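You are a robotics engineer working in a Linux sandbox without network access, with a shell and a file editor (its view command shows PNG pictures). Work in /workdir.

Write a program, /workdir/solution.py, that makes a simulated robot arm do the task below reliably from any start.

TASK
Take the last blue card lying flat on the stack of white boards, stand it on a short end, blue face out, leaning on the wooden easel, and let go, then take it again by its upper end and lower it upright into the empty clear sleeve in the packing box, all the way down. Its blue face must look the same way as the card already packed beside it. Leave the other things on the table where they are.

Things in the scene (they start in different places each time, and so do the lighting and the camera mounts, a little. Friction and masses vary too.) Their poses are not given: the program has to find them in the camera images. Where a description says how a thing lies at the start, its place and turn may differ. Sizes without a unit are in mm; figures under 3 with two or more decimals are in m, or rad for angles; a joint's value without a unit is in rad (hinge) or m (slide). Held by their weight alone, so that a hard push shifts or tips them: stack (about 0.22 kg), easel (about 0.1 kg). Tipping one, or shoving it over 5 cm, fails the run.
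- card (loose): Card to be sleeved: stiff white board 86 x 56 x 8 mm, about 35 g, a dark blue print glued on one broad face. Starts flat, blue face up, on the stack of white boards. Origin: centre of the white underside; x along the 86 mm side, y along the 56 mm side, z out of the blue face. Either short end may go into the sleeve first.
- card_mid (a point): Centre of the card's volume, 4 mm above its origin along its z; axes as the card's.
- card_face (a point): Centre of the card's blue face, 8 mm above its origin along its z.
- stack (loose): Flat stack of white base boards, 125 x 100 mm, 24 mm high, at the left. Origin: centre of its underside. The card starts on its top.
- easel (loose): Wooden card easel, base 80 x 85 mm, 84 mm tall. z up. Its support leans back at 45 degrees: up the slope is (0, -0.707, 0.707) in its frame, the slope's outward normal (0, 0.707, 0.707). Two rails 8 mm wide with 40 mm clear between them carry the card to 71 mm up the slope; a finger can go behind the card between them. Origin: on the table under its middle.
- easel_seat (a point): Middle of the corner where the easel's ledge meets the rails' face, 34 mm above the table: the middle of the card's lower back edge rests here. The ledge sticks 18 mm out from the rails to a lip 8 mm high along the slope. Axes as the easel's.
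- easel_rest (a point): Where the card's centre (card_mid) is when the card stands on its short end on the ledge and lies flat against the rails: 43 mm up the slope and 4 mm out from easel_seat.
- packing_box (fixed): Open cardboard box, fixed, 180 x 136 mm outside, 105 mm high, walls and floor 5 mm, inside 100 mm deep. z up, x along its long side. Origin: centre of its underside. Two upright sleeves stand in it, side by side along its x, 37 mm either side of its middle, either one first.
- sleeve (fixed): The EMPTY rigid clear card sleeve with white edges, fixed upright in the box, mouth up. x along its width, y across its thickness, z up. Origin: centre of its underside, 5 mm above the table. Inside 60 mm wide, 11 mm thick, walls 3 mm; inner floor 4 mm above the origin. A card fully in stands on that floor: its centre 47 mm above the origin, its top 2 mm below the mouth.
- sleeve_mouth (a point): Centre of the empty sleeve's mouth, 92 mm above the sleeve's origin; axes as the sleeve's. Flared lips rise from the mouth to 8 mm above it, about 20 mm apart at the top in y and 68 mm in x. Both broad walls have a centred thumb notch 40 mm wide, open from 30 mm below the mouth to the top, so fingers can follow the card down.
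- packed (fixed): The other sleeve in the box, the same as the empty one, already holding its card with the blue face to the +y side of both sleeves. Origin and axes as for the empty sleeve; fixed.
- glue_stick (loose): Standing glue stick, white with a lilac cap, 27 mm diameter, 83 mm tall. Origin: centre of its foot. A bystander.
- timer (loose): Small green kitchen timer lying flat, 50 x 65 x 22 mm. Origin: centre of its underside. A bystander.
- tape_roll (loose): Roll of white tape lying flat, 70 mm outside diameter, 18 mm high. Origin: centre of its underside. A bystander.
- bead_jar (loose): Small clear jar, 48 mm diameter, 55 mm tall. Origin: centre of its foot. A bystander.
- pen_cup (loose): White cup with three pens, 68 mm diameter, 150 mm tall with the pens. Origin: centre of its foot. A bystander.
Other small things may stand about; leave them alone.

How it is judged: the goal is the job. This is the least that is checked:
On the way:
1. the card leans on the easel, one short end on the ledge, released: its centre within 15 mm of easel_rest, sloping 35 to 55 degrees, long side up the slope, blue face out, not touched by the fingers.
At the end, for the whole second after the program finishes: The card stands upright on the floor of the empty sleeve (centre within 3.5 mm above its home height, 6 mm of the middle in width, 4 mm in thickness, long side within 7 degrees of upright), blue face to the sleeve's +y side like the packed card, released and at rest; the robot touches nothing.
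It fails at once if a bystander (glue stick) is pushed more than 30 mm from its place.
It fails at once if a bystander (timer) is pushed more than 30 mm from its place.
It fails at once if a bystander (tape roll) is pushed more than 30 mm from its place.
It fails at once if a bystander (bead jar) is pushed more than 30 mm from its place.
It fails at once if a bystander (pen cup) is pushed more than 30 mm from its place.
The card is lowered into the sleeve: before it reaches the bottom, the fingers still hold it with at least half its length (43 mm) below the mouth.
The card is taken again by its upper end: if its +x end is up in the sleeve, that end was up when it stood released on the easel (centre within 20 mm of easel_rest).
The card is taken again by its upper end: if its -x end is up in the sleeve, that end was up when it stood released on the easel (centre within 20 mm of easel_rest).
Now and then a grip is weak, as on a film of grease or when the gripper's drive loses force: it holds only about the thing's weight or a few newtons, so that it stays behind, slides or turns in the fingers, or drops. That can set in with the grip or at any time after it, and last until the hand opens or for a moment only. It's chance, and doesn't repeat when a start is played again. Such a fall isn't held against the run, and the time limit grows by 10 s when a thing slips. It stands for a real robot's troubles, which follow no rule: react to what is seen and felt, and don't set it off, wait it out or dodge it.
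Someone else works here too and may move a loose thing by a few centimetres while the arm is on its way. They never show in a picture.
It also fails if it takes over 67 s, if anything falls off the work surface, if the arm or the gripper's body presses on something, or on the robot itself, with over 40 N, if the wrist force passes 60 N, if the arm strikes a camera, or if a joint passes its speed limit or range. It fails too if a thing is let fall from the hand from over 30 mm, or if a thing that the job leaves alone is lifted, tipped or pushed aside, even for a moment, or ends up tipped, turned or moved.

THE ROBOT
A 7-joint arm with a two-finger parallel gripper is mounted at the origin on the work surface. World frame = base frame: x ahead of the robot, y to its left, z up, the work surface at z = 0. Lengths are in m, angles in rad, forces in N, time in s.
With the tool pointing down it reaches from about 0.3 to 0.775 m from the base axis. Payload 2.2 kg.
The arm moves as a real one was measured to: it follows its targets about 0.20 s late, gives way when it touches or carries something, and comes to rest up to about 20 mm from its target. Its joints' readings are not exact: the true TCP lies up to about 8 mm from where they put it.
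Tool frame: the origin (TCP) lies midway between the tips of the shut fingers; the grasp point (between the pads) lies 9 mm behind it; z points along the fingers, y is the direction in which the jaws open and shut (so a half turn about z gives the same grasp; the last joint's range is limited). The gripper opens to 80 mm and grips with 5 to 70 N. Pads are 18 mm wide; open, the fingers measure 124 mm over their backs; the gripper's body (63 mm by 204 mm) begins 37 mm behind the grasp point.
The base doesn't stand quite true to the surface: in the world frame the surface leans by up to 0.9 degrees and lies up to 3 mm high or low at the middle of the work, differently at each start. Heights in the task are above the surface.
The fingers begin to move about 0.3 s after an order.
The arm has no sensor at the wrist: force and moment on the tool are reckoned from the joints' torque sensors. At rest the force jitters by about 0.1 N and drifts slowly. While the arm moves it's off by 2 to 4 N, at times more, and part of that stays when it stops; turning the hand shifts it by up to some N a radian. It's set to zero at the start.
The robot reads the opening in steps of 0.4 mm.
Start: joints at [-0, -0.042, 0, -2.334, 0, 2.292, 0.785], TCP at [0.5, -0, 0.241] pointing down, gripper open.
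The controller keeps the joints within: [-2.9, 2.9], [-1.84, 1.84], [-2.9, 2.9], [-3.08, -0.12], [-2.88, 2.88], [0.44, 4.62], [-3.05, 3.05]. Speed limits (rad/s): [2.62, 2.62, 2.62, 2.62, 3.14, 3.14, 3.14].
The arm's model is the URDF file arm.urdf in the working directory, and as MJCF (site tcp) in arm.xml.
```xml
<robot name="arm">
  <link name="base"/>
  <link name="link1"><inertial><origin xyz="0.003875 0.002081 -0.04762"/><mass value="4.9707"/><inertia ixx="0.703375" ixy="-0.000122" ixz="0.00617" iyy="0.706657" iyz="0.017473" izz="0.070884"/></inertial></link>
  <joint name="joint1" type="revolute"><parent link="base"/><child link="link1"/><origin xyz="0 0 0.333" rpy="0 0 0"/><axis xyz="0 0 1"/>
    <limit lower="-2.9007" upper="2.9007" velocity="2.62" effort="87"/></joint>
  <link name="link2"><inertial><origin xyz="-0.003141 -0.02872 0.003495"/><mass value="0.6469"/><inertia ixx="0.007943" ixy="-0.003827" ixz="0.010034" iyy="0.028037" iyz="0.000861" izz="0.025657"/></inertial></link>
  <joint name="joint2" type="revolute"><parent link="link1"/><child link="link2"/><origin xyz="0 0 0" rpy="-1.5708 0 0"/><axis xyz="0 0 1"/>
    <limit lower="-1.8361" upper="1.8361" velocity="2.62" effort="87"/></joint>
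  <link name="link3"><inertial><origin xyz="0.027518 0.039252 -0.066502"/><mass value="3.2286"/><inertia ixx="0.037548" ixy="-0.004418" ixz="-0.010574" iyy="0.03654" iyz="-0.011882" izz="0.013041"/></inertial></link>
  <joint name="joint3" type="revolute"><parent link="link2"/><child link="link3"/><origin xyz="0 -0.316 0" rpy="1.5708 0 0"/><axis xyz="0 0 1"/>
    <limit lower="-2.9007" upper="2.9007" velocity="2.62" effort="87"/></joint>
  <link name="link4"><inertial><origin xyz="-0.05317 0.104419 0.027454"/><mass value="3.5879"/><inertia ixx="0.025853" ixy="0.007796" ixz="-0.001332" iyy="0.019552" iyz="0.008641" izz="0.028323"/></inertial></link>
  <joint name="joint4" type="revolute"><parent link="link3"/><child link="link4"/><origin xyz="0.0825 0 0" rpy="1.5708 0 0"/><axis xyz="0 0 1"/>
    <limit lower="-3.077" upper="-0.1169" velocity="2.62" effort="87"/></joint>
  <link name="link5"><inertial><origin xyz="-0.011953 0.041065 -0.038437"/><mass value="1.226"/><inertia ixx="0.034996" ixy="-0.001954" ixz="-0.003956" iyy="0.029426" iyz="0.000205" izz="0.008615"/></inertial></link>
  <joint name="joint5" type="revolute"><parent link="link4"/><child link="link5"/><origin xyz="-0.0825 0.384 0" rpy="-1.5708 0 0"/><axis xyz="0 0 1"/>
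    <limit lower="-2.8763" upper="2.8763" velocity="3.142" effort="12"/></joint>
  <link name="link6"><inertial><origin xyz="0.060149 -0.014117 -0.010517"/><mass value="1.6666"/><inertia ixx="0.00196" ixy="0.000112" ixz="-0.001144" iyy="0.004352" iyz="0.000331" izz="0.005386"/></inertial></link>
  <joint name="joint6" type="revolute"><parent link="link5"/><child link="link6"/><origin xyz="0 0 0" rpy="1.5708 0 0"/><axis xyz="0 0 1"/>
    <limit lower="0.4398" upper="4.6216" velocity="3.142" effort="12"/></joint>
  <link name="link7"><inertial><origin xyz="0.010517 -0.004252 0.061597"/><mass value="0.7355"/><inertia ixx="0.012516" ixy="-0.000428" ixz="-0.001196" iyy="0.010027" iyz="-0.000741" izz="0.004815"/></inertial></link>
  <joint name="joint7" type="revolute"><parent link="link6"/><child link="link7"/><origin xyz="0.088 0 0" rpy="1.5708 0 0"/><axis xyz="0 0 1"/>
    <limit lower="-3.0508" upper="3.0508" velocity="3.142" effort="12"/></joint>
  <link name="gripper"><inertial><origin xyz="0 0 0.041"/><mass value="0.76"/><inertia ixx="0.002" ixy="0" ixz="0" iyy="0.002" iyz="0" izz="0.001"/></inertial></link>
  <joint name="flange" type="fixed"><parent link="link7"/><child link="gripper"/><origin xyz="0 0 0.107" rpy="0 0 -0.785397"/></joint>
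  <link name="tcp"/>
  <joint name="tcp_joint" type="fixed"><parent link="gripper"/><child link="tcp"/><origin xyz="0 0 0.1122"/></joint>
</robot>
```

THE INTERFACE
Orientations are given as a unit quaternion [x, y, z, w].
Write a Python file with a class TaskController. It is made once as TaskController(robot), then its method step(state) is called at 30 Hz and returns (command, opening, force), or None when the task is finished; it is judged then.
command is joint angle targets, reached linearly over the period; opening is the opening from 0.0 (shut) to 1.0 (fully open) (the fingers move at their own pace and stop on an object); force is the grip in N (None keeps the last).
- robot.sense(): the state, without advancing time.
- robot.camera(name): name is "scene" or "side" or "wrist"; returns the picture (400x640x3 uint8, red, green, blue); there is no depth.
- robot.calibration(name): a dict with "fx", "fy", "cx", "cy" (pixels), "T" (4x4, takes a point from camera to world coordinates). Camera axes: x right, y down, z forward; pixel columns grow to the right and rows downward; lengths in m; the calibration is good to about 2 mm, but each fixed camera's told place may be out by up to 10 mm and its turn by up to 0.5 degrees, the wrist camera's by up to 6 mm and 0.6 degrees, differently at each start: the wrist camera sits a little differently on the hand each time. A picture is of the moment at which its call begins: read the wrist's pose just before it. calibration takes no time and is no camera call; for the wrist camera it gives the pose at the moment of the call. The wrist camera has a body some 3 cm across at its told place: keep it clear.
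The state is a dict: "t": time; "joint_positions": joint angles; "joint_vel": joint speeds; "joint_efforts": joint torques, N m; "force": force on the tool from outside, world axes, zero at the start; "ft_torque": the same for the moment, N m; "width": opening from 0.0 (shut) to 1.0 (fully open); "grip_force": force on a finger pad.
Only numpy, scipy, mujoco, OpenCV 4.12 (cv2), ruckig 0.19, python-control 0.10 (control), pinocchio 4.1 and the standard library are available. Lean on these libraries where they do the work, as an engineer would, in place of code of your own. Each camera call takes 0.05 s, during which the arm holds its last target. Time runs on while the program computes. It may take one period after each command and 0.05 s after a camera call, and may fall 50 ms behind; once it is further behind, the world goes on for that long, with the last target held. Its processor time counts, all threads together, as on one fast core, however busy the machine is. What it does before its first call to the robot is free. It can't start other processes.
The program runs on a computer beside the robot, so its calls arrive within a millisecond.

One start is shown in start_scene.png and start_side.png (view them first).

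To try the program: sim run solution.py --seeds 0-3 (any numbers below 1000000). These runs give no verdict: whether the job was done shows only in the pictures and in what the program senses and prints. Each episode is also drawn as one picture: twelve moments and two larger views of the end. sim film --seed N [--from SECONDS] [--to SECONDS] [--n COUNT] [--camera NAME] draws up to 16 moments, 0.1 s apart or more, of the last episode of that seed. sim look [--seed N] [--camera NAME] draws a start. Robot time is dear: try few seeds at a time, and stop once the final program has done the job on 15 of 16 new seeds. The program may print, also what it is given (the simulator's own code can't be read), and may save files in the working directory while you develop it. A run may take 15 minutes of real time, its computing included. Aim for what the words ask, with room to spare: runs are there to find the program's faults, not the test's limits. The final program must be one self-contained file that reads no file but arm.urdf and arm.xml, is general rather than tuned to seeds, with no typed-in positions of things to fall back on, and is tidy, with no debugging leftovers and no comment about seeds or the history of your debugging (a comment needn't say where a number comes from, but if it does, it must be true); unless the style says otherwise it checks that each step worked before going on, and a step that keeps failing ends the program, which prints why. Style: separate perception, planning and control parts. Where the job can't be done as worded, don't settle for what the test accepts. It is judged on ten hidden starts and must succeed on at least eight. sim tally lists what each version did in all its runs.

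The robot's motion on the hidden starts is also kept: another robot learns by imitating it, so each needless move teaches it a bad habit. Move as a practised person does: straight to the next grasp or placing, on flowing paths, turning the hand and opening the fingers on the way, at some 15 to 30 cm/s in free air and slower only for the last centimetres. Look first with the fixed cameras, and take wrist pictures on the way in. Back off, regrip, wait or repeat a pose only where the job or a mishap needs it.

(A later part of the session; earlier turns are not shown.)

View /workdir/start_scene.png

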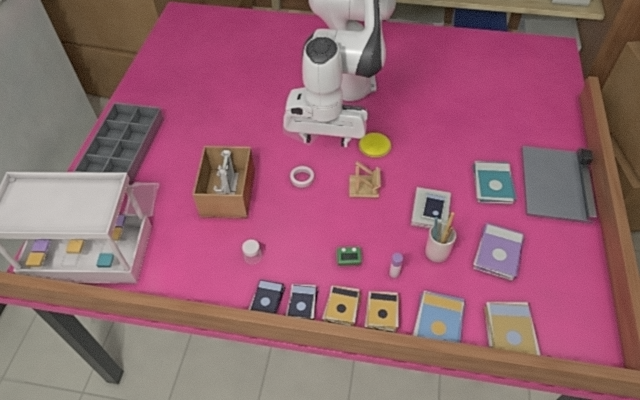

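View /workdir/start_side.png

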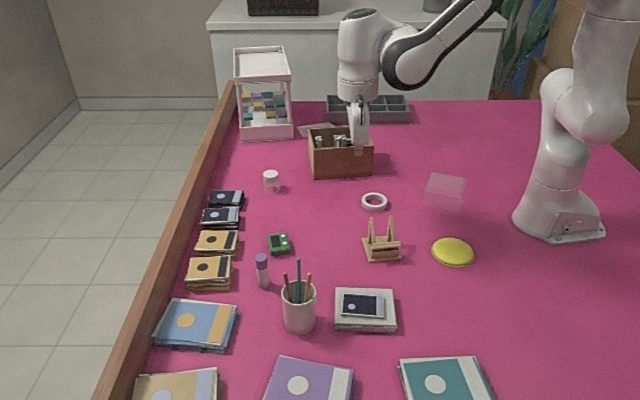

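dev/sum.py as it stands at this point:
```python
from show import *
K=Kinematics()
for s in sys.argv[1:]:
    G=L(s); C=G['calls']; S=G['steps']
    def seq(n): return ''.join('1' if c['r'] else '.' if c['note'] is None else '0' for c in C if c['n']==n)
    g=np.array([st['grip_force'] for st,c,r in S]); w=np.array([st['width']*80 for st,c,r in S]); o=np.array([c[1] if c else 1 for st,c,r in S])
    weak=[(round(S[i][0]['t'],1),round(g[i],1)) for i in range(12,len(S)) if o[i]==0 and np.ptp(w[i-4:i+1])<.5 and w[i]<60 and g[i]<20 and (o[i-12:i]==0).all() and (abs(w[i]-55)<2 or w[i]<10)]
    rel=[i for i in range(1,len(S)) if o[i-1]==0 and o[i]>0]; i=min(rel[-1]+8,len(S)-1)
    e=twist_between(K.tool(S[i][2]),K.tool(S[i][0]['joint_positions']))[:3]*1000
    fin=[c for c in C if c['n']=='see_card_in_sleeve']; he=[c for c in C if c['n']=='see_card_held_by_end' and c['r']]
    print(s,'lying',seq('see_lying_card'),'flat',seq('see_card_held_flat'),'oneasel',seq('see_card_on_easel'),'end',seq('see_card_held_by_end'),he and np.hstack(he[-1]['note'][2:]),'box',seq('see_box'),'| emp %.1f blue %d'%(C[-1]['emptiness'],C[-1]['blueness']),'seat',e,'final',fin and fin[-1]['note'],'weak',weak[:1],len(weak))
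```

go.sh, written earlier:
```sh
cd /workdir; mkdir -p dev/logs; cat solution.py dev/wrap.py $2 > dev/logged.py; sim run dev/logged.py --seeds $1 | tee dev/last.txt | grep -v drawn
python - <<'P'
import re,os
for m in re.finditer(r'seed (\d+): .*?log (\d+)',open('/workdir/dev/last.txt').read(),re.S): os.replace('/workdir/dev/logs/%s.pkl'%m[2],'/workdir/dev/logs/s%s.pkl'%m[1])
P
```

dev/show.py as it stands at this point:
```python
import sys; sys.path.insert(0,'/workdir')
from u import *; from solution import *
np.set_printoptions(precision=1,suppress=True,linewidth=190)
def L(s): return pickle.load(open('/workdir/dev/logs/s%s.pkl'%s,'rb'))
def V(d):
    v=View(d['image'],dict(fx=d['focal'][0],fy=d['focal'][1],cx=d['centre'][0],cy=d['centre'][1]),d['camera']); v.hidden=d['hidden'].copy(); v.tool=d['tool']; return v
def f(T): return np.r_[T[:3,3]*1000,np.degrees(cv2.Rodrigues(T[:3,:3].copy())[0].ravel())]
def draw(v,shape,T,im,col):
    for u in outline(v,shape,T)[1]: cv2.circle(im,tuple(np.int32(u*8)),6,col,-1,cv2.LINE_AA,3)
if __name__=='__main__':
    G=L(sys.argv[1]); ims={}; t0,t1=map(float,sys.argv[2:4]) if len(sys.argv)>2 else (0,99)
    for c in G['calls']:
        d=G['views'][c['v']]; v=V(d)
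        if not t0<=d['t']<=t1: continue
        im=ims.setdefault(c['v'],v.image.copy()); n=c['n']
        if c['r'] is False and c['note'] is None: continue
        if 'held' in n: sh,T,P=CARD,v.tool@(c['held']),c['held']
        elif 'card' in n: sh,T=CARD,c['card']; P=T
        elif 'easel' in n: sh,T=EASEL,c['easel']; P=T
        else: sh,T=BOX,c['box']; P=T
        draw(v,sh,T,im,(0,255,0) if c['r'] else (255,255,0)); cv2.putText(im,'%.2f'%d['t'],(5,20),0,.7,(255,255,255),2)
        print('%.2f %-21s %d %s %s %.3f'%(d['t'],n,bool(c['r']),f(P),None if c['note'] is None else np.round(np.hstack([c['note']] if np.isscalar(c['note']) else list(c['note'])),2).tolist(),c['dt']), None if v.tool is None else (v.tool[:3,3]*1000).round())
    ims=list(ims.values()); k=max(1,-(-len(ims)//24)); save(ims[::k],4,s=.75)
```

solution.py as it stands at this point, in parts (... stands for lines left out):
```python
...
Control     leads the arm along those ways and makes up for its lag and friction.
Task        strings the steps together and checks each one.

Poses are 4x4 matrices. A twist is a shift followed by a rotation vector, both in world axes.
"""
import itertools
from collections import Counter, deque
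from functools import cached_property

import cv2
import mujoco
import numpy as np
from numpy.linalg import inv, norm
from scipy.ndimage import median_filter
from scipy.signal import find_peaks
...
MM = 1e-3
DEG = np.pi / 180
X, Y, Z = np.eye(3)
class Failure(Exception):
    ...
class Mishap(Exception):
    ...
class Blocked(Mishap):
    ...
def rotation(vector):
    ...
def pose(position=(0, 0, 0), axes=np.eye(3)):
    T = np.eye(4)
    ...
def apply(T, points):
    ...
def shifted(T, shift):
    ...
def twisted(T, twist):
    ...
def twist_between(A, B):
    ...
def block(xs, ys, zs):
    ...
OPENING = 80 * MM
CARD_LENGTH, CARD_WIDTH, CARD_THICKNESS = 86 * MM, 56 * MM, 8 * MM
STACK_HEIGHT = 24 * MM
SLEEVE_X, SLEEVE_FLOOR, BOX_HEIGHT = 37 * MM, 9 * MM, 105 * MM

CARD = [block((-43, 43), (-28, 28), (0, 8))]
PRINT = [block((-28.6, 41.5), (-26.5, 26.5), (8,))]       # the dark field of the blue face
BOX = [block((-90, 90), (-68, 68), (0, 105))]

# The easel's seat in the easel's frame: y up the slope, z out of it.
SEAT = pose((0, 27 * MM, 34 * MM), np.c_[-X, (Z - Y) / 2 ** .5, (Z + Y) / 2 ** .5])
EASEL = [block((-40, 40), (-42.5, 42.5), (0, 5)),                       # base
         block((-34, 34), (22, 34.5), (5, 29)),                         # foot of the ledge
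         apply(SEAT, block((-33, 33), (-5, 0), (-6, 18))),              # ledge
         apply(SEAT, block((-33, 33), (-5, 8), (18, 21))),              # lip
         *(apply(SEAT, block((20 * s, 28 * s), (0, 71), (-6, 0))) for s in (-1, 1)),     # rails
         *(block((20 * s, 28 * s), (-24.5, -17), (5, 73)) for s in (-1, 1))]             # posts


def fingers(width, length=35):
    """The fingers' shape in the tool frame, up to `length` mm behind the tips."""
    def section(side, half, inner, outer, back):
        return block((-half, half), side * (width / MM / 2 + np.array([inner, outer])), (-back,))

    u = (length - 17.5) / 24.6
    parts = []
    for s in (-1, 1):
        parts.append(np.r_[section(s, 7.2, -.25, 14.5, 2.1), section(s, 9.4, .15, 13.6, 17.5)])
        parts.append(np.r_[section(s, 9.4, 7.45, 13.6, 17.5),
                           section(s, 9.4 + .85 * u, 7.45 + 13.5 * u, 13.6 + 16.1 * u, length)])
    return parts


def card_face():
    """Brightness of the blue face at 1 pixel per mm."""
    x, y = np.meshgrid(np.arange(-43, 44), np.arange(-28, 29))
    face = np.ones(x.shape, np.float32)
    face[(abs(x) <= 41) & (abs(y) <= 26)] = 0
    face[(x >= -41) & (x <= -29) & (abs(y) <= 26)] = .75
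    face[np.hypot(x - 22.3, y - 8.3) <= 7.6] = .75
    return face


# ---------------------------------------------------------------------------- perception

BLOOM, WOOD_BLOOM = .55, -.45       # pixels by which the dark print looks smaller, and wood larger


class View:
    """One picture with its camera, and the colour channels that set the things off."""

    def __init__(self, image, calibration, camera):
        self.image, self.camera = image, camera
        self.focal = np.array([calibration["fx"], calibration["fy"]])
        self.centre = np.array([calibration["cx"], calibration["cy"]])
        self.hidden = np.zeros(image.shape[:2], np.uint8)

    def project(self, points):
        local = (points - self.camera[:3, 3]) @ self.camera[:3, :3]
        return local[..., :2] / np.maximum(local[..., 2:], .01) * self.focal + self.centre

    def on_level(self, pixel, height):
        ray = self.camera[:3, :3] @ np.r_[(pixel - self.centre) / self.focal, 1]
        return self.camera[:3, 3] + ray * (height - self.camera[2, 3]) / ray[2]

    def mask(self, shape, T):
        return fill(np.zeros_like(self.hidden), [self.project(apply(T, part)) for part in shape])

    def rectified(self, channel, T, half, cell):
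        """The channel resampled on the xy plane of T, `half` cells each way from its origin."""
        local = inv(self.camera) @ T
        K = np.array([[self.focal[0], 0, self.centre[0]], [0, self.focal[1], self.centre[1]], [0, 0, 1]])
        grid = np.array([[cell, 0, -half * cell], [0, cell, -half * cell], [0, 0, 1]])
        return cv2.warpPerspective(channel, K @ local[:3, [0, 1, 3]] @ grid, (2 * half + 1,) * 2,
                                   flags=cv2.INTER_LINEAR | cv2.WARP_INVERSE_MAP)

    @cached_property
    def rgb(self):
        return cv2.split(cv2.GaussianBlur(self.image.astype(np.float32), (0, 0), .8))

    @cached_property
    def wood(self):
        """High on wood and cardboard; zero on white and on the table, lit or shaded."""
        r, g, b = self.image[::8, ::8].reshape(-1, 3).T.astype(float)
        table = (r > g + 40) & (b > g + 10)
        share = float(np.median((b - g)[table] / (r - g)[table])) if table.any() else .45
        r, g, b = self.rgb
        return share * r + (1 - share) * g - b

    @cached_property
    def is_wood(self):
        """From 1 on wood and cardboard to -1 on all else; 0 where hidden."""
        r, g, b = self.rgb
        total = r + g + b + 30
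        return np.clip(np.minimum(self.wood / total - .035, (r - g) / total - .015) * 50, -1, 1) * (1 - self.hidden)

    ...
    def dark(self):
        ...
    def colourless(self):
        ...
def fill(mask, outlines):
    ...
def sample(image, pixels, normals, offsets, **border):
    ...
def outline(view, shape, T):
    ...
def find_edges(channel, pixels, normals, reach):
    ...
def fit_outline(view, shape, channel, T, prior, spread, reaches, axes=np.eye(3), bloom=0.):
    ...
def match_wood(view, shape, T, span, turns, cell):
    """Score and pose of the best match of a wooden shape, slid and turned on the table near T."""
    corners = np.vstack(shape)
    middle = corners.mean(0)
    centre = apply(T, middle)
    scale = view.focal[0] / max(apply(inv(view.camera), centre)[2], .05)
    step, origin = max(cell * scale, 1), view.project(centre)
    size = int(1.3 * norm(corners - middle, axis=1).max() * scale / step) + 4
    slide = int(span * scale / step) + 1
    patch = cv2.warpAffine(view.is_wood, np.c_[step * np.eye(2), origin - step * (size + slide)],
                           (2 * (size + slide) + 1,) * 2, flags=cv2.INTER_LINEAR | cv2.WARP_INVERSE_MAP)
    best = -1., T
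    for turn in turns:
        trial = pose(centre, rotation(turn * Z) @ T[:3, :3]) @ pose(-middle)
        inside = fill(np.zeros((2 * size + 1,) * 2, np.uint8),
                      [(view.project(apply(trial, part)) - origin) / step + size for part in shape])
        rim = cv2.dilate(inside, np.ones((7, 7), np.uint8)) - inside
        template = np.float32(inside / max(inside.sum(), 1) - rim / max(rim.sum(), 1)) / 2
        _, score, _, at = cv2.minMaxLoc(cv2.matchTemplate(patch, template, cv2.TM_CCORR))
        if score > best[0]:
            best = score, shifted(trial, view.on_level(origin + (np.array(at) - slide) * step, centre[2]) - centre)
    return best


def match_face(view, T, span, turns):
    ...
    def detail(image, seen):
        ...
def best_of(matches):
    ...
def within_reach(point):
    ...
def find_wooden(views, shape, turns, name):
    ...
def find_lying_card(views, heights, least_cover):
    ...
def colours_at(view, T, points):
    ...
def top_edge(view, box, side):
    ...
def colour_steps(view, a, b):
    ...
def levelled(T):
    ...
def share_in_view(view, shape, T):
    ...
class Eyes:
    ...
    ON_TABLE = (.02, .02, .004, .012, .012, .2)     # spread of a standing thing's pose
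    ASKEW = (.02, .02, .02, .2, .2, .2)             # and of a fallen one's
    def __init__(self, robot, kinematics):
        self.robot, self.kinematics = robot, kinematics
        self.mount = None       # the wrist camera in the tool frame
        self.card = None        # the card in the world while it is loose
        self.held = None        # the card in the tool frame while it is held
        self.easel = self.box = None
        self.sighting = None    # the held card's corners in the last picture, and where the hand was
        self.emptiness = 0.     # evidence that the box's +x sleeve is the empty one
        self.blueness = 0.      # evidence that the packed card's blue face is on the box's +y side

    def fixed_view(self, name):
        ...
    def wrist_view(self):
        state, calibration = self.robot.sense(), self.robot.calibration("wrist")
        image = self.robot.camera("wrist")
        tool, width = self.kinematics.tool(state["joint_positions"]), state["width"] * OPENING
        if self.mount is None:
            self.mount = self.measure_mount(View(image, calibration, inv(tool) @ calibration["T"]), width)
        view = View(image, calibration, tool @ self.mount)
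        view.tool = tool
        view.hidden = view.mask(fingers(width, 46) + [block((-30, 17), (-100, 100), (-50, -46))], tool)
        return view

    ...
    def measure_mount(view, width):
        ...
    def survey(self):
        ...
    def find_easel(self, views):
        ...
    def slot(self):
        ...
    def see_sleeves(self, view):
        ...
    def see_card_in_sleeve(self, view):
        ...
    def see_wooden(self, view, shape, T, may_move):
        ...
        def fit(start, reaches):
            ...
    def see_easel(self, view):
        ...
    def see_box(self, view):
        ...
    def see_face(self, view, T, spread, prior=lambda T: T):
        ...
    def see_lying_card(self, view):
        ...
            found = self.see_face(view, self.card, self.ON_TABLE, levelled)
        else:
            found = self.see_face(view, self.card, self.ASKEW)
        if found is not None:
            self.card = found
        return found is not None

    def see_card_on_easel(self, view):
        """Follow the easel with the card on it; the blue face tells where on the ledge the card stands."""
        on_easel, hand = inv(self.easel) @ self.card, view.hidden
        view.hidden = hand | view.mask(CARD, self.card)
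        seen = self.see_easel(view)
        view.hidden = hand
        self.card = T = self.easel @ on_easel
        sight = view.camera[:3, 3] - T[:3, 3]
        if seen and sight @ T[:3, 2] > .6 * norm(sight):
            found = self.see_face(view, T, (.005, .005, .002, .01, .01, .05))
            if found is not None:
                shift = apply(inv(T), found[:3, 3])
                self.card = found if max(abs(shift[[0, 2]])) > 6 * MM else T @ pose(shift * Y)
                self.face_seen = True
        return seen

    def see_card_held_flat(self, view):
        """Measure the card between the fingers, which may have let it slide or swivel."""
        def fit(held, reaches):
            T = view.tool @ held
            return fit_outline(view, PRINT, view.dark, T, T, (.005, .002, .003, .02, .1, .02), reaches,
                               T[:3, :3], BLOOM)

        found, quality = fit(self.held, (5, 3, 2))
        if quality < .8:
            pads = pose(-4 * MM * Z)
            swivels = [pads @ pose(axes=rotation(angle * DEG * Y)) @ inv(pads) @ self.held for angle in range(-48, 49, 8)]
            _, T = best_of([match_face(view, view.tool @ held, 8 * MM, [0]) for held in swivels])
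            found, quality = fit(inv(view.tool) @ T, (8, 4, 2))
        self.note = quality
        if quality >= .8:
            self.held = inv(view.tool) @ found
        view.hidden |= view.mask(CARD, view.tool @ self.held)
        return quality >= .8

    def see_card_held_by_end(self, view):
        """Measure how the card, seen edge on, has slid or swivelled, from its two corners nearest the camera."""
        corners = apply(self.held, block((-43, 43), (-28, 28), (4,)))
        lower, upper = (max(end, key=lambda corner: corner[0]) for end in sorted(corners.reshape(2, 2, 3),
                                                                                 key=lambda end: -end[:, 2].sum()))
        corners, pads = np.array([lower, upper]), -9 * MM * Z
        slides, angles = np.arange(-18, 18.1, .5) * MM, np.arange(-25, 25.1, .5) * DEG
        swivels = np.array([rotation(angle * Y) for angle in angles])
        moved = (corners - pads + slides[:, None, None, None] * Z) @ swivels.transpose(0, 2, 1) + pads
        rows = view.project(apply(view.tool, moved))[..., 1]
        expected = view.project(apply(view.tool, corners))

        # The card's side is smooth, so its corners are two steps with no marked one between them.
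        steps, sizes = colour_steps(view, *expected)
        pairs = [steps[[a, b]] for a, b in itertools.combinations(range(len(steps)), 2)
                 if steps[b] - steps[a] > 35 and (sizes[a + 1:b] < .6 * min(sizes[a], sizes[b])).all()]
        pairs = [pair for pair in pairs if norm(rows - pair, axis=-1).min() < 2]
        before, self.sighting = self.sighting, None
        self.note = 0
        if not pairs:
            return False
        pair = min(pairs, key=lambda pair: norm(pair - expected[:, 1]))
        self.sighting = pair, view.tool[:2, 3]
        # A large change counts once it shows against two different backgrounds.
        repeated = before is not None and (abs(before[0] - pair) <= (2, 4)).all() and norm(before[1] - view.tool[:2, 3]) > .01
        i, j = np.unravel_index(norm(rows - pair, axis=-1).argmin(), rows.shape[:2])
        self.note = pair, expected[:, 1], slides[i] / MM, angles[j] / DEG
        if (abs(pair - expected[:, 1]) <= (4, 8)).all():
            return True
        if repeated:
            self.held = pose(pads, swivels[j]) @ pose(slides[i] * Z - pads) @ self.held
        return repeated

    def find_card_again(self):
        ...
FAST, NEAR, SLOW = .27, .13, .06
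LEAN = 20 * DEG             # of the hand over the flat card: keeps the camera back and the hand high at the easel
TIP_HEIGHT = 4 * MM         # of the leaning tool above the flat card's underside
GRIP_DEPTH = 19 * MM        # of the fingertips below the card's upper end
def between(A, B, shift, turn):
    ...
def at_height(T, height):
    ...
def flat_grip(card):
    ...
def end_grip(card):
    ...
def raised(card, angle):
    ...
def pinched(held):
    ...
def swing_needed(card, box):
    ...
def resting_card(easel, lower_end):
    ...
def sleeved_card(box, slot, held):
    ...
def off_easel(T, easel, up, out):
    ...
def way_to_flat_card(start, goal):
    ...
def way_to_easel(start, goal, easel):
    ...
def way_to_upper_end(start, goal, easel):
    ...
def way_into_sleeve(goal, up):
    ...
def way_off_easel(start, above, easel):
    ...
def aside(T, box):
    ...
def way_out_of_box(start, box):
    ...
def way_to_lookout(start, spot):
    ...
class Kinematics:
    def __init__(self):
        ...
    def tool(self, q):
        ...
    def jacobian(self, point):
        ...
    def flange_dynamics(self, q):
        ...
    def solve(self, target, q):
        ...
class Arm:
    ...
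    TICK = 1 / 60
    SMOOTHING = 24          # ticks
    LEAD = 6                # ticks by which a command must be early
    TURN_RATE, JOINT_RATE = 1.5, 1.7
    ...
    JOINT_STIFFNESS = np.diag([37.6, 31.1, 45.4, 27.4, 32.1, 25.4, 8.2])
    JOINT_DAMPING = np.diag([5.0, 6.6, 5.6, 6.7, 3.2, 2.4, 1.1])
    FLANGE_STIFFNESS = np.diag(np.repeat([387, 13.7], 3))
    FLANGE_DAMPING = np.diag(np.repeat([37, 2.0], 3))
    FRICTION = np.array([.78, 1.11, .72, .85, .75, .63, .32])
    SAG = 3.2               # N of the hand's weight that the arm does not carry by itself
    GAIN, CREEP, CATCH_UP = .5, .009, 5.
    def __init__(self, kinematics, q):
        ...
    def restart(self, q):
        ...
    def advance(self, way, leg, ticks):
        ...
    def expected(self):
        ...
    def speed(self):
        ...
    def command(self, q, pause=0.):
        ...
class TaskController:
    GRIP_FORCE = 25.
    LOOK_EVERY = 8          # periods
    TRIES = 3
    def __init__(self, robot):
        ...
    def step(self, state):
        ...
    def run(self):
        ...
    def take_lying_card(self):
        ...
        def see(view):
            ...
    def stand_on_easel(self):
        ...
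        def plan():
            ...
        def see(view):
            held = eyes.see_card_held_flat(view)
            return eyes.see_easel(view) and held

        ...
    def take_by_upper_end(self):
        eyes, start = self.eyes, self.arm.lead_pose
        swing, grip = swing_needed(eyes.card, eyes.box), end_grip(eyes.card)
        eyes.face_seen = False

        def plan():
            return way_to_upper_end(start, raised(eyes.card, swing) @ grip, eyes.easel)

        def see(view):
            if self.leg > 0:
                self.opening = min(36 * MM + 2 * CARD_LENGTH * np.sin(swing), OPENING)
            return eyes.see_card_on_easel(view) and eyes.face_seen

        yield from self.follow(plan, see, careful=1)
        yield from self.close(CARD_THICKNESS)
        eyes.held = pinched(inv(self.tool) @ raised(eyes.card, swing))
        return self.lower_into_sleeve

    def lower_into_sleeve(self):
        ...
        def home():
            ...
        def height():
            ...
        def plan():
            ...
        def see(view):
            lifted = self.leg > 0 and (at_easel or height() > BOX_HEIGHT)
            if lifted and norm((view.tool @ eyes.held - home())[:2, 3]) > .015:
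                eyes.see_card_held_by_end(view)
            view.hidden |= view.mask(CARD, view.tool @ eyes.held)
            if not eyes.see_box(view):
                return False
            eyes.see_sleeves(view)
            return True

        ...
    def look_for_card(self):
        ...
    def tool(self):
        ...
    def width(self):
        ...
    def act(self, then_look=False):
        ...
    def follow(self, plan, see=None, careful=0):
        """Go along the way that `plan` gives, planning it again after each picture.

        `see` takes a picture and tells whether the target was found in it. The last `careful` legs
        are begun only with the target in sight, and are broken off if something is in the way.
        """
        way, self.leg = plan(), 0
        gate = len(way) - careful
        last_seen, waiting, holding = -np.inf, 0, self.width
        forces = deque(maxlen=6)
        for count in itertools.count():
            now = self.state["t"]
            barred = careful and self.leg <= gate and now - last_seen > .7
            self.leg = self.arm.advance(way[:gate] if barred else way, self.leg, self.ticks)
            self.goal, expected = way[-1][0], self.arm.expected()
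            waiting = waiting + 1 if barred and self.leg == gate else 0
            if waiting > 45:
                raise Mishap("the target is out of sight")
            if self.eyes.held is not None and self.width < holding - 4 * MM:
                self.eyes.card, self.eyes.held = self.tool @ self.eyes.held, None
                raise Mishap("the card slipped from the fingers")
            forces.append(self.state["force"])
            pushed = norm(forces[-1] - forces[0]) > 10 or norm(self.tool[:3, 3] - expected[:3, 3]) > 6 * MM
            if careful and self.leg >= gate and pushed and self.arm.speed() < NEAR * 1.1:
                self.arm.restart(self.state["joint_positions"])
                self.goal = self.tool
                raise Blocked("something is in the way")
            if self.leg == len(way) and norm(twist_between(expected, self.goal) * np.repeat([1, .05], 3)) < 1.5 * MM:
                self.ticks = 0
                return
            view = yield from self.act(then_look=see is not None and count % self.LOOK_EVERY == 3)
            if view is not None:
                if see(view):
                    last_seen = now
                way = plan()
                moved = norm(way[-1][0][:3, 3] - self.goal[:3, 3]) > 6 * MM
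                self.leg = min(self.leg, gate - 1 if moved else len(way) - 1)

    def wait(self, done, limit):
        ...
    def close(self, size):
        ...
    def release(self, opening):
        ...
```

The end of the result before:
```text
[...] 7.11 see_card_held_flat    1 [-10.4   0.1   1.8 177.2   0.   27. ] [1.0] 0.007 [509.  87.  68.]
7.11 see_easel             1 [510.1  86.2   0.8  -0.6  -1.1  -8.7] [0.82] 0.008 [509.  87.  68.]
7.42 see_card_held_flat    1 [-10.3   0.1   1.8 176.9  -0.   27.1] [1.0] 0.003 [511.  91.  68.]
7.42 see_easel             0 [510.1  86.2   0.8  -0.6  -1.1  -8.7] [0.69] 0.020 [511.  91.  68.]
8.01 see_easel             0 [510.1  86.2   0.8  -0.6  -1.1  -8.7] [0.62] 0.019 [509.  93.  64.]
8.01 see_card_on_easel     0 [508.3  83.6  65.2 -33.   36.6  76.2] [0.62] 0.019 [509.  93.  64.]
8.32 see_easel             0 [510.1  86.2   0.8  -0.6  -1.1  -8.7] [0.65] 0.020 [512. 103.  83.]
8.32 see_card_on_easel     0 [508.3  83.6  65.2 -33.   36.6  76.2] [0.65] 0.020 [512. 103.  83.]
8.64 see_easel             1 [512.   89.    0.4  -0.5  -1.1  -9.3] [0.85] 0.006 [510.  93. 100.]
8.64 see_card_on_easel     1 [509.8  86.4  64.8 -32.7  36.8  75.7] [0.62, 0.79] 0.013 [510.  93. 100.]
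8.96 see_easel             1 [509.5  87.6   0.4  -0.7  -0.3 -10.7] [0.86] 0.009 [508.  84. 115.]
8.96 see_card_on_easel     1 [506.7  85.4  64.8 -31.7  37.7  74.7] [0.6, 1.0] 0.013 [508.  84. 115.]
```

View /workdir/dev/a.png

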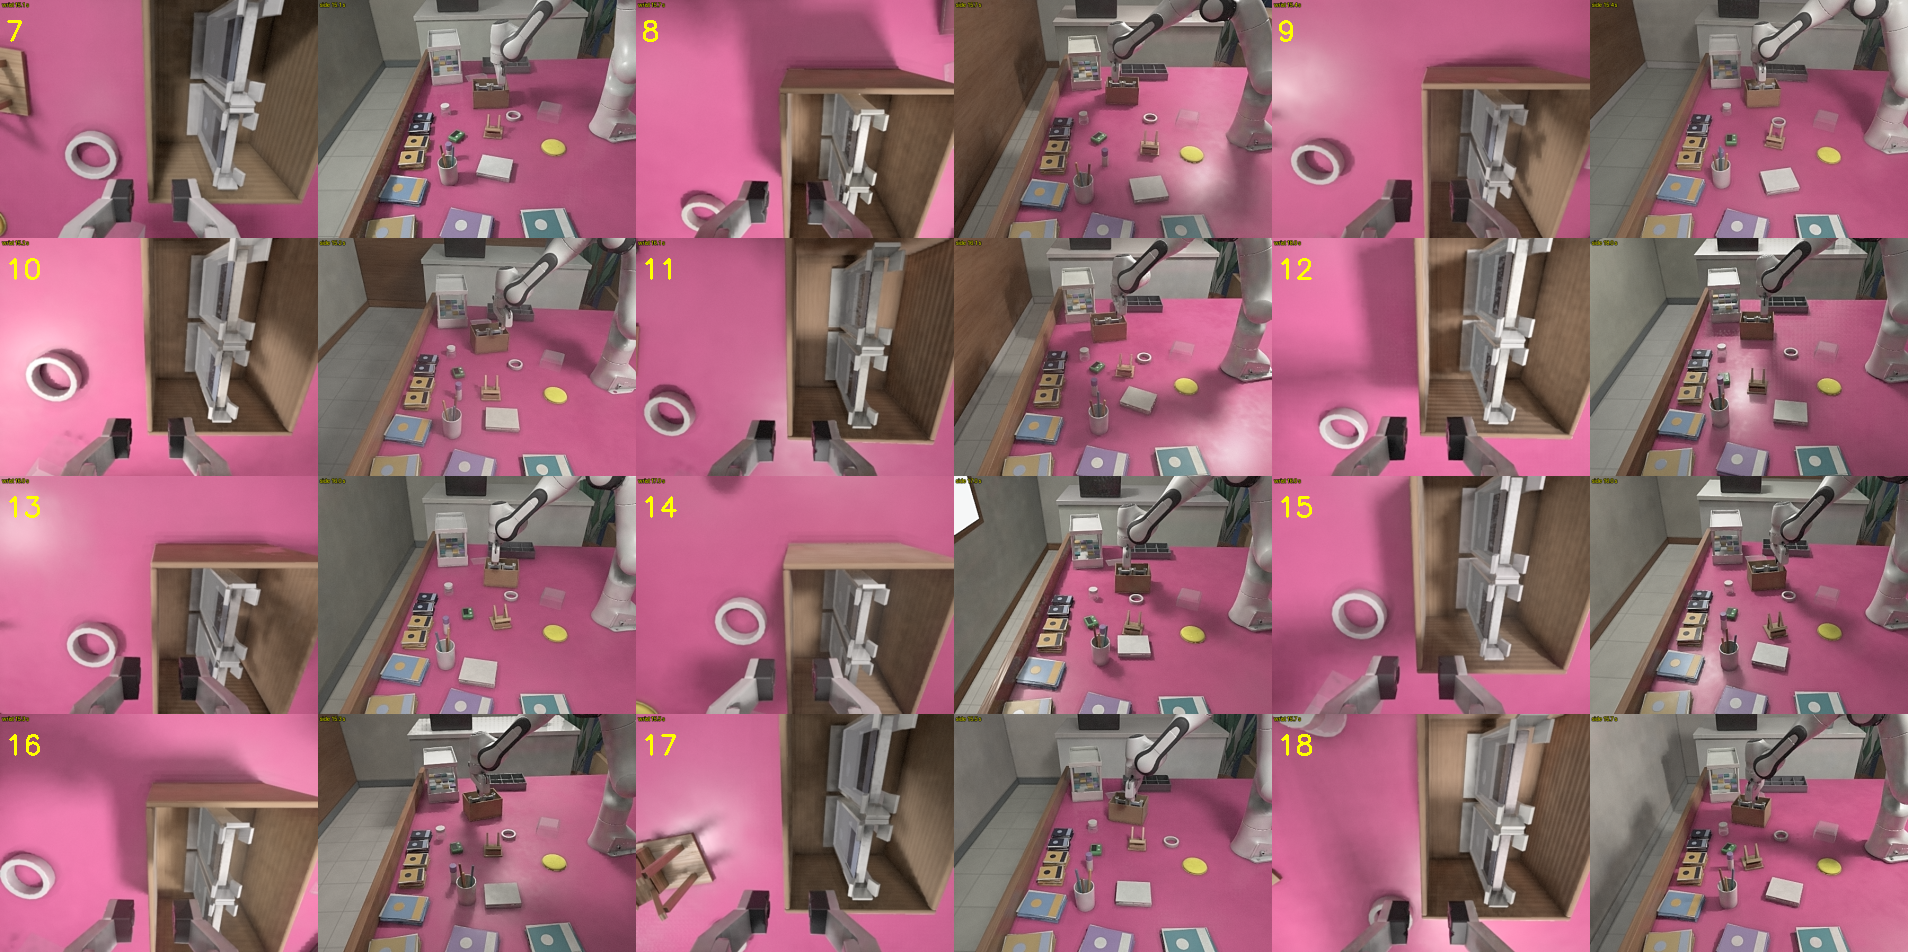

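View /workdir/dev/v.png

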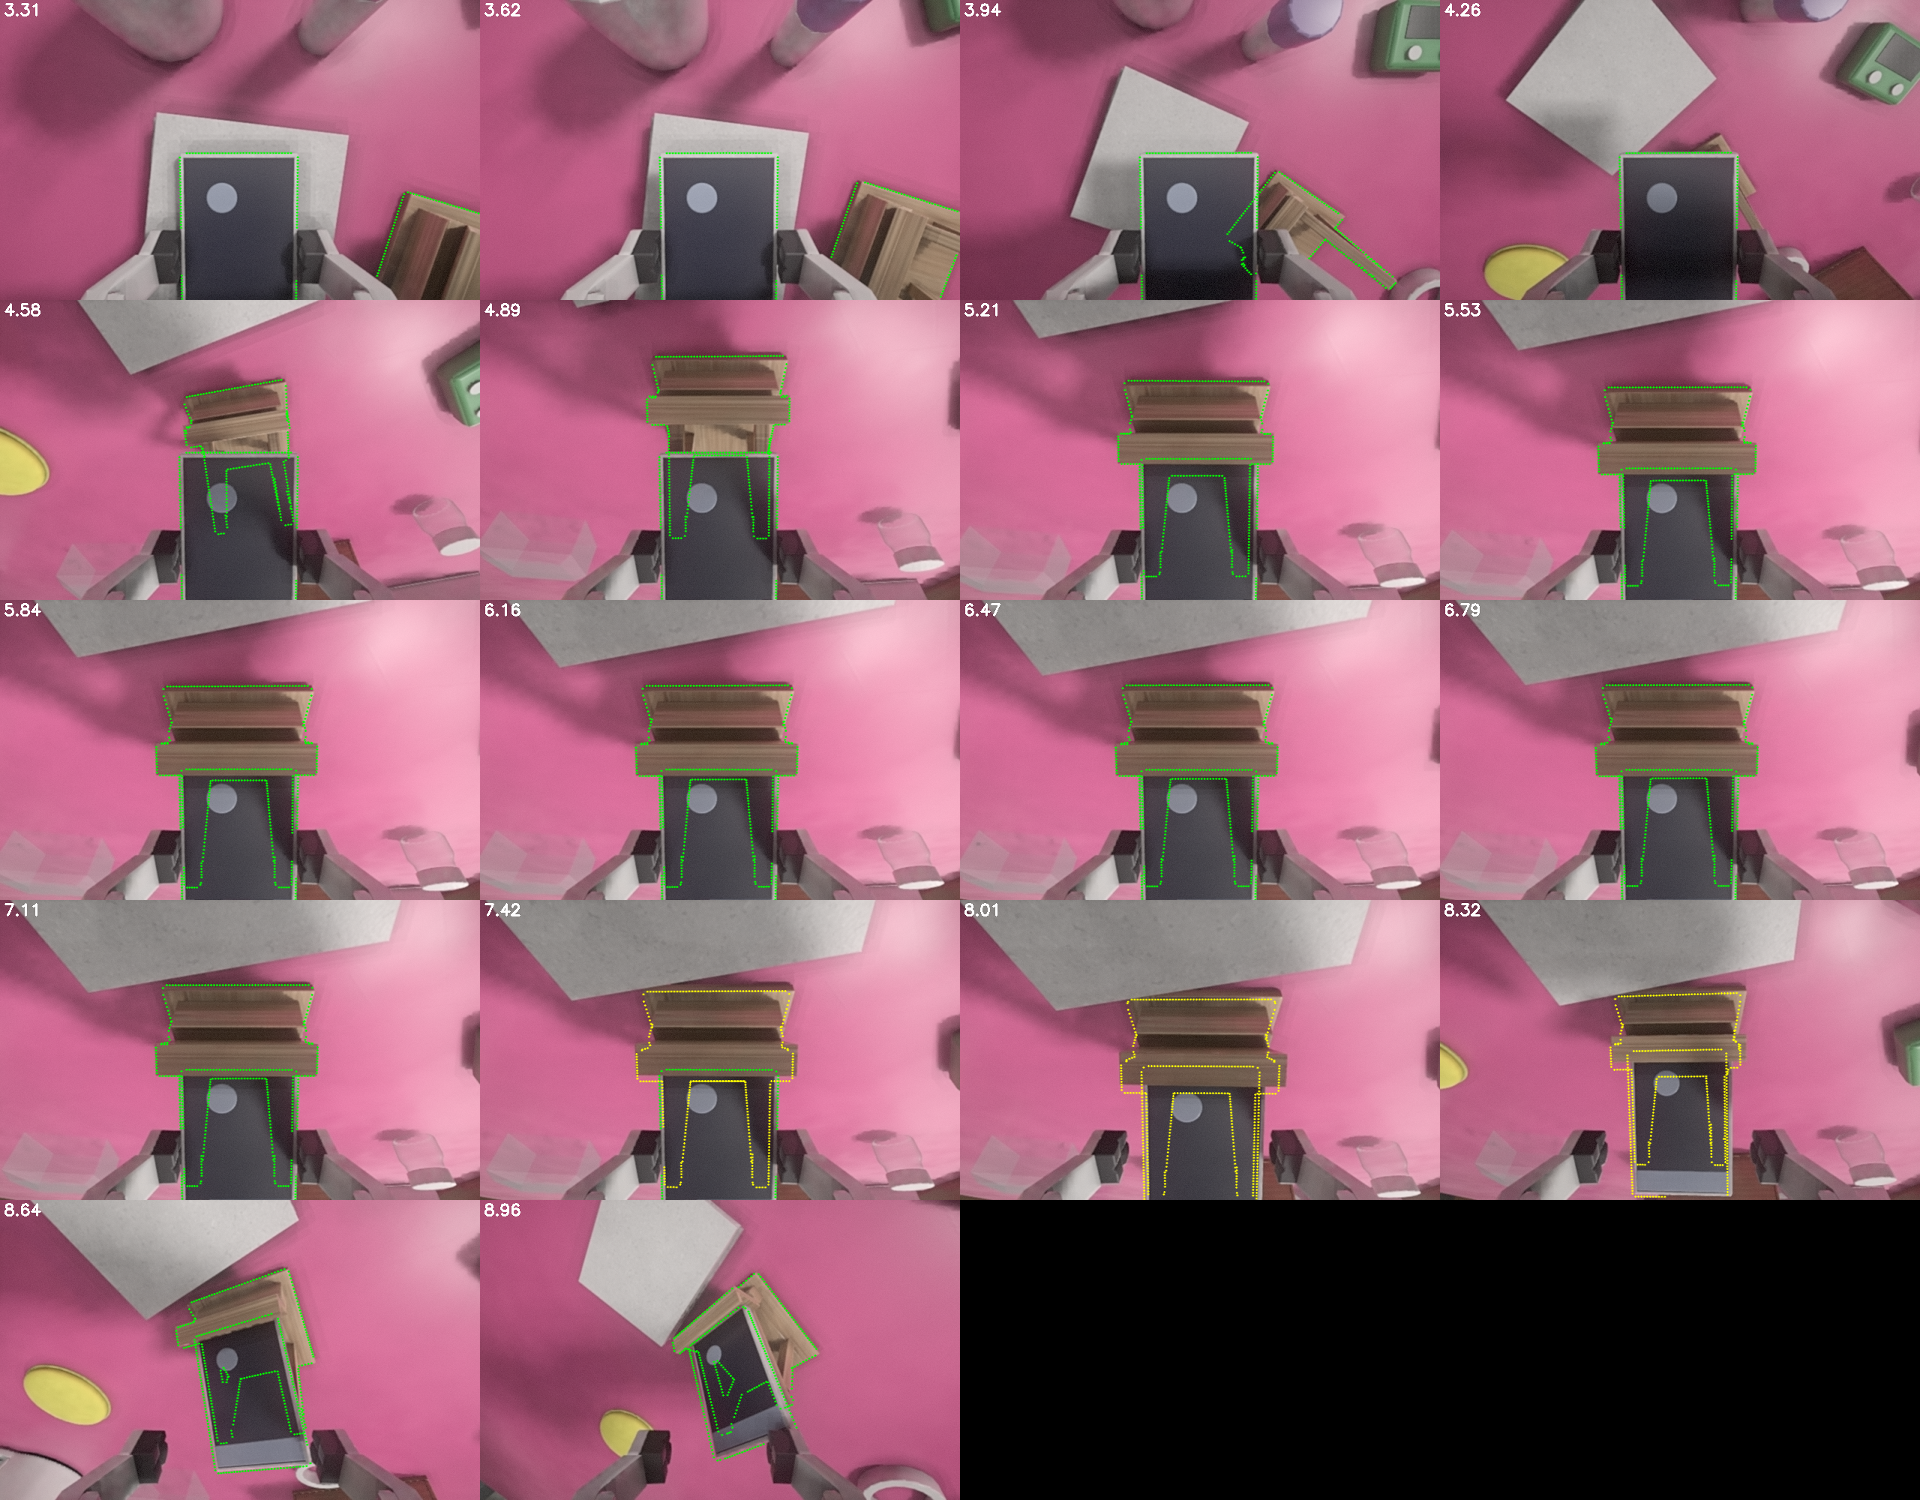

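```bash
cd /workdir; python - <<'E'
s=open('solution.py').read()
def cut(a,b,new):
    global s
    i=s.index(a); j=s.index(b,i) if b else len(s); s=s[:i]+new+s[j:]
def rep(a,b):
    global s
    assert a in s,a
    s=s.replace(a,b)
rep("""

def fingers(""","""LIP = [apply(SEAT, block((-35, 35), (-7, 11), (17, 22)))]               # with a margin: it hides the card's end


def fingers(""")
rep('''    @cached_property
    def rgb''','''    def behind(self, shape, T):
        """This view without what the shape hides."""
        view = copy(self)
        view.hidden = self.hidden | self.mask(shape, T)
        return view

    @cached_property
    def rgb''')
rep("from functools","from copy import copy\nfrom functools")
rep('''    @cached_property
    def rgb(self):
        return cv2.split(cv2.GaussianBlur(self.image.astype(np.float32), (0, 0), .8))

''','')
rep("        self.image, self.camera = image, camera\n","        self.image, self.camera, self.tool = image, camera, tool\n        self.rgb = cv2.split(cv2.GaussianBlur(image.astype(np.float32), (0, 0), .8))\n")
rep("def __init__(self, image, calibration, camera):","def __init__(self, image, calibration, camera, tool=None):")
rep("""        view = View(image, calibration, tool @ self.mount)
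        view.tool = tool
        view.hidden = view.mask(fingers(width, 46) + [block((-30, 17), (-100, 100), (-50, -46))], tool)
        return view
""","""        return View(image, calibration, tool @ self.mount, tool).behind(fingers(width, 46) + PALM, tool)
""")
rep("BOX = [block","PALM = [block((-30, 17), (-100, 100), (-50, -46))]\nBOX = [block")
rep('''

    @cached_property
    def colourless(self):
        r, g, b = self.rgb
        return (g + b) / 2 - r
''','\n')
rep(" * 50, -1, 1) * (1 - self.hidden)"," * 50, -1, 1)"); rep("to -1 on all else; 0 where hidden.","to -1 on all else.")
rep("cv2.warpAffine(view.is_wood, np.c_[step * np.eye(2), origin - step * (size + slide)],\n                           (2","cv2.warpAffine(view.is_wood * (1 - view.hidden), np.c_[step * np.eye(2), origin - step * (size + slide)],\n                           (2")
cut('    def see_card_on_easel','    def see_card_held_by_end','''    def see_card_on_easel(self, view):
        """Follow the easel with the card on it; the blue face tells where on the ledge the card stands."""
        on_easel = inv(self.easel) @ self.card
        if not self.see_easel(view.behind(CARD, self.card)):
            return False
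        self.card = T = self.easel @ on_easel
        sight = view.camera[:3, 3] - T[:3, 3]
        if sight @ T[:3, 2] > .6 * norm(sight):
            found = self.see_face(view.behind(LIP, self.easel), T, (.002, .005, .002, .01, .01, .05))
            if found is not None:
                shift = apply(inv(T), found[:3, 3])
                self.card = found if max(abs(shift[[0, 2]])) > 6 * MM else T @ pose(shift * Y)
                self.seen_on_easel = True
        return self.seen_on_easel

    def see_card_held_flat(self, view):
        """Measure the card between the fingers, which may have let it slide or swivel."""
        def fit(held, reaches):
            T = view.tool @ held
            return fit_outline(view, PRINT, view.dark, T, T, (.005, .002, .003, .02, .1, .02), reaches,
                               T[:3, :3], BLOOM)

        seated = apply(inv(self.easel @ SEAT) @ view.tool @ self.held, CARD[0])
        if abs(seated[:, 1:]).max(1).min() < 20 * MM:
            return True         # the lip is about to hide the card's end, so the last measure stands
        found, quality = fit(self.held, (5, 3, 2))
        if quality < .8:
            pads = pose(-4 * MM * Z)
            swivels = [pads @ pose(axes=rotation(angle * DEG * Y)) @ inv(pads) for angle in range(-48, 49, 8)]
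            _, T = best_of([match_face(view, view.tool @ swivel @ self.held, 8 * MM, [0]) for swivel in swivels])
            found, quality = fit(inv(view.tool) @ T, (8, 4, 2))
        self.note = quality
        if quality >= .8:
            self.held = inv(view.tool) @ found
        return quality >= .8

''')
rep("eyes.face_seen = False","eyes.seen_on_easel = False"); rep(" and eyes.face_seen","")
rep("        self.easel = self.box = None\n","        self.easel = self.box = None\n        self.seen_on_easel = False\n")
rep("""            held = eyes.see_card_held_flat(view)
            return eyes.see_easel(view) and held
""","""            held = eyes.see_card_held_flat(view)
            return eyes.see_easel(view.behind(CARD, view.tool @ eyes.held)) and held
""")
rep("            view.hidden |= view.mask(CARD, view.tool @ eyes.held)\n","            view = view.behind(CARD, view.tool @ eyes.held)\n")
rep("""                way = plan()
                moved = norm(way[-1][0][:3, 3] - self.goal[:3, 3]) > 6 * MM
                self.leg = min(self.leg, gate - 1 if moved else len(way) - 1)
""","""                new = plan()
                if norm(new[-1][0][:3, 3] - self.goal[:3, 3]) > 6 * MM:
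                    way, self.leg = new, min(self.leg, gate - 1)
                elif self.leg < len(way):
                    way = new
""")
open('solution.py','w').write(s)
E
sed -i "s/v.hidden=d\['hidden'\].copy(); v.tool/v.hidden=d['hidden'].copy(); v.tool/" dev/show.py
cat >> dev/sum.py <<'E'
    # easel displacement relative to the card at release, and ledge offsets
    fl=[c for c in C if c['n']=='see_card_held_flat' and c['note']]; on=[c for c in C if c['n']=='see_card_on_easel']
    print('     held',[np.round(f(c['held'])[[0,2]],1).tolist() for c in (fl[0],fl[-1])],'on ledge',f(inv(on[-1]['easel']@SEAT)@on[-1]['card'])[:3],'minF',g[(o==0)&(g>0)&(np.roll(g,3)>20)].min().round(1))
E
bash dev/go.sh 19-30 | grep -v log; python dev/sum.py $(seq 19 30)
```

```text
seed 19: ran (19.71 s, 0.76 s of it while the program computed)
  peaks (forces smoothed over 0.04 s; joint_speed as a share of its limit): {'wrist_N': 6.44, 'joint_speed': 0.61}
  printed:
    At 2.9 s: something is in the way.
    Done at 18.2 s: the card is in the sleeve.
seed 20: ran (15.5 s, 0.45 s of it while the program computed)
  peaks (forces smoothed over 0.04 s; joint_speed as a share of its limit): {'wrist_N': 5.07, 'joint_speed': 0.61}; upsets: ['easel was moved 26 mm at 1.0 s']
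  printed:
    Done at 14.2 s: the card is in the sleeve.
seed 21: ran (16.09 s, 0.54 s of it while the program computed)
  peaks (forces smoothed over 0.04 s; joint_speed as a share of its limit): {'wrist_N': 7.05, 'joint_speed': 0.6}
  printed:
    Done at 14.7 s: the card is in the sleeve.
seed 22: ran (15.1 s, 0.43 s of it while the program computed)
  peaks (forces smoothed over 0.04 s; joint_speed as a share of its limit): {'wrist_N': 4.86, 'joint_speed': 0.59}
  printed:
    Done at 13.8 s: the card is in the sleeve.
seed 23: ran (15.68 s, 0.4 s of it while the program computed)
  peaks (forces smoothed over 0.04 s; joint_speed as a share of its limit): {'wrist_N': 4.69, 'joint_speed': 0.6}; upsets: ['easel was moved 27 mm at 0.9 s']
  printed:
    Done at 14.3 s: the card is in the sleeve.
seed 24: ran (15.42 s, 0.33 s of it while the program computed)
  peaks (forces smoothed over 0.04 s; joint_speed as a share of its limit): {'wrist_N': 5.01, 'joint_speed': 0.61}; upsets: ['easel was moved 35 mm at 0.9 s']
  printed:
    Done at 14.1 s: the card is in the sleeve.
seed 25: ran (15.07 s, 0.46 s of it while the program computed)
  peaks (forces smoothed over 0.04 s; joint_speed as a share of its limit): {'wrist_N': 6.55, 'joint_speed': 0.6}
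  printed:
    Done at 13.7 s: the card is in the sleeve.
seed 26: ran (16.3 s, 0.53 s of it while the program computed)
  peaks (forces smoothed over 0.04 s; joint_speed as a share of its limit): {'wrist_N': 2.55, 'joint_speed': 0.6}
  printed:
    Done at 14.9 s: the card is in the sleeve.
seed 27: ran (15.9 s, 0.58 s of it while the program computed)
  peaks (forces smoothed over 0.04 s; joint_speed as a share of its limit): {'wrist_N': 5.51, 'joint_speed': 0.6}; upsets: ['easel was moved 32 mm at 1.0 s']
  printed:
    Done at 14.5 s: the card is in the sleeve.
seed 28: ran (15.88 s, 0.5 s of it while the program computed)
  peaks (forces smoothed over 0.04 s; joint_speed as a share of its limit): {'wrist_N': 7.1, 'joint_speed': 0.6}
  printed:
    Done at 14.5 s: the card is in the sleeve.
seed 29: ran (16.07 s, 0.47 s of it while the program computed)
  peaks (forces smoothed over 0.04 s; joint_speed as a share of its limit): {'wrist_N': 6.7, 'joint_speed': 0.61}
  printed:
    Done at 14.7 s: the card is in the sleeve.
seed 30: ran (15.69 s, 0.34 s of it while the program computed)
  peaks (forces smoothed over 0.04 s; joint_speed as a share of its limit): {'wrist_N': 5.22, 'joint_speed': 0.61}
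  printed:
    Done at 14.3 s: the card is in the sleeve.
12 run
19 lying 1111111111111 flat 1111111111 oneasel 11111111 end 11111 [2.  0.5] box ...001111111 | emp -2.6 blue 2 seat [ 0.1 -0.3  0. ] final [243.6 240.4 236.4] weak [] 0
     held [[-1.9, 3.5], [-1.5, 3.6]] on ledge [-0. 43.  0.] minF 25.0
20 lying 1111111 flat 11111111 oneasel 11111111 end 011110 [0.5 0. ] box ....111111111 | emp 3.1 blue 4 seat [-0.5  0.3 -0.5] final [215.5 211.4 210.8] weak [] 0
     held [[-1.4, 3.9], [0.1, 2.0]] on ledge [-0.2 43.   0. ] minF 25.0
21 lying ..11111 flat 111111111 oneasel 11111111 end 00001 [-8.5  0.5] box ...111111111 | emp 2.9 blue 4 seat [-0.1  0.3  2.7] final [187.3 182.5 175.4] weak [] 0
     held [[-2.7, 4.3], [-2.5, 4.3]] on ledge [ 0.2 31.2 -1.9] minF 24.8
22 lying .111111 flat 111111 oneasel 11111111 end 111111 [4.5 1. ] box ....11111111 | emp 2.9 blue 4 seat [-0.9  0.  -0.4] final [190.6 188.2 188.4] weak [] 0
     held [[-3.2, 4.5], [-3.0, 4.4]] on ledge [ 0.6 43.   0. ] minF 25.0
23 lying 1111111 flat 11111111 oneasel 11111111 end 011111 [0. 0.] box ....111111111 | emp -1.5 blue 2 seat [-0.4  0.7 -0.4] final [211.8 207.3 198.6] weak [] 0
     held [[-2.6, 4.2], [-2.3, 4.1]] on ledge [ 0.5 44.1 -0.5] minF 25.0
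24 lying 1111111 flat 111111111 oneasel 11111111 end 11001 [4.  0.5] box ...111111111 | emp 1.1 blue 2 seat [-0.  -0.8  2.3] final [176.7 172.6 168.2] weak [] 0
     held [[-1.8, 4.2], [-1.4, 4.1]] on ledge [ 0.8 43.  -0. ] minF 25.0
25 lying 1111111 flat 11111111 oneasel 11111111 end 1101 [1.5 0. ] box ..111111111 | emp 2.4 blue 4 seat [-0.3 -0.2  2.7] final [214.6 206.6 200.8] weak [] 0
     held [[-2.8, 4.5], [-2.6, 4.3]] on ledge [-0.5 43.  -0. ] minF 25.0
26 lying 11111111 flat 11111111 oneasel 0111111 end 0111 [1. 0.] box ..0101111111 | emp -3.0 blue 2 seat [-0.   0.7  1.6] final [224.  220.1 215. ] weak [] 0
     held [[-2.1, 4.5], [-2.0, 4.6]] on ledge [-0.1 43.   0. ] minF 24.8
27 lying .111111 flat 11111111 oneasel 11111111 end 011111 [ 0.  -0.5] box ....111111111 | emp -1.5 blue 2 seat [-0.9  0.3 -0.7] final [195.1 193.3 192.1] weak [] 0
     held [[-3.0, 4.5], [-2.6, 4.5]] on ledge [ 1.2 43.  -0. ] minF 25.0
28 lying .111111 flat 11111111 oneasel 11111111 end 011111 [0.5 0. ] box ....111111111 | emp 3.4 blue 4 seat [-1.2  0.5 -0.8] final [208.7 205.  198.7] weak [] 0
     held [[-2.8, 4.5], [-1.1, 1.0]] on ledge [ 2.4 43.7 -2.5] minF 25.0
29 lying 0001111 flat 111111111 oneasel 01111111 end 111111 [1.5 0.5] box ....111111111 | emp 1.5 blue 2 seat [0.4 0.  2.3] final [209.6 208.9 196.2] weak [] 0
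     held [[-1.3, 3.8], [-1.4, 3.8]] on ledge [ 0.4 43.  -0. ] minF 24.9
30 lying 0011111 flat 11111111 oneasel 00111111 end 010011 [0. 0.] box ....111111111 | emp 2.2 blue 2 seat [-0.4  0.3  0.3] final [243.9 241.7 239.5] weak [(9.6, np.float64(14.0))] 87
     held [[-2.3, 3.3], [-0.6, 0.7]] on ledge [ 0.2 43.   0. ] minF 3.8
```

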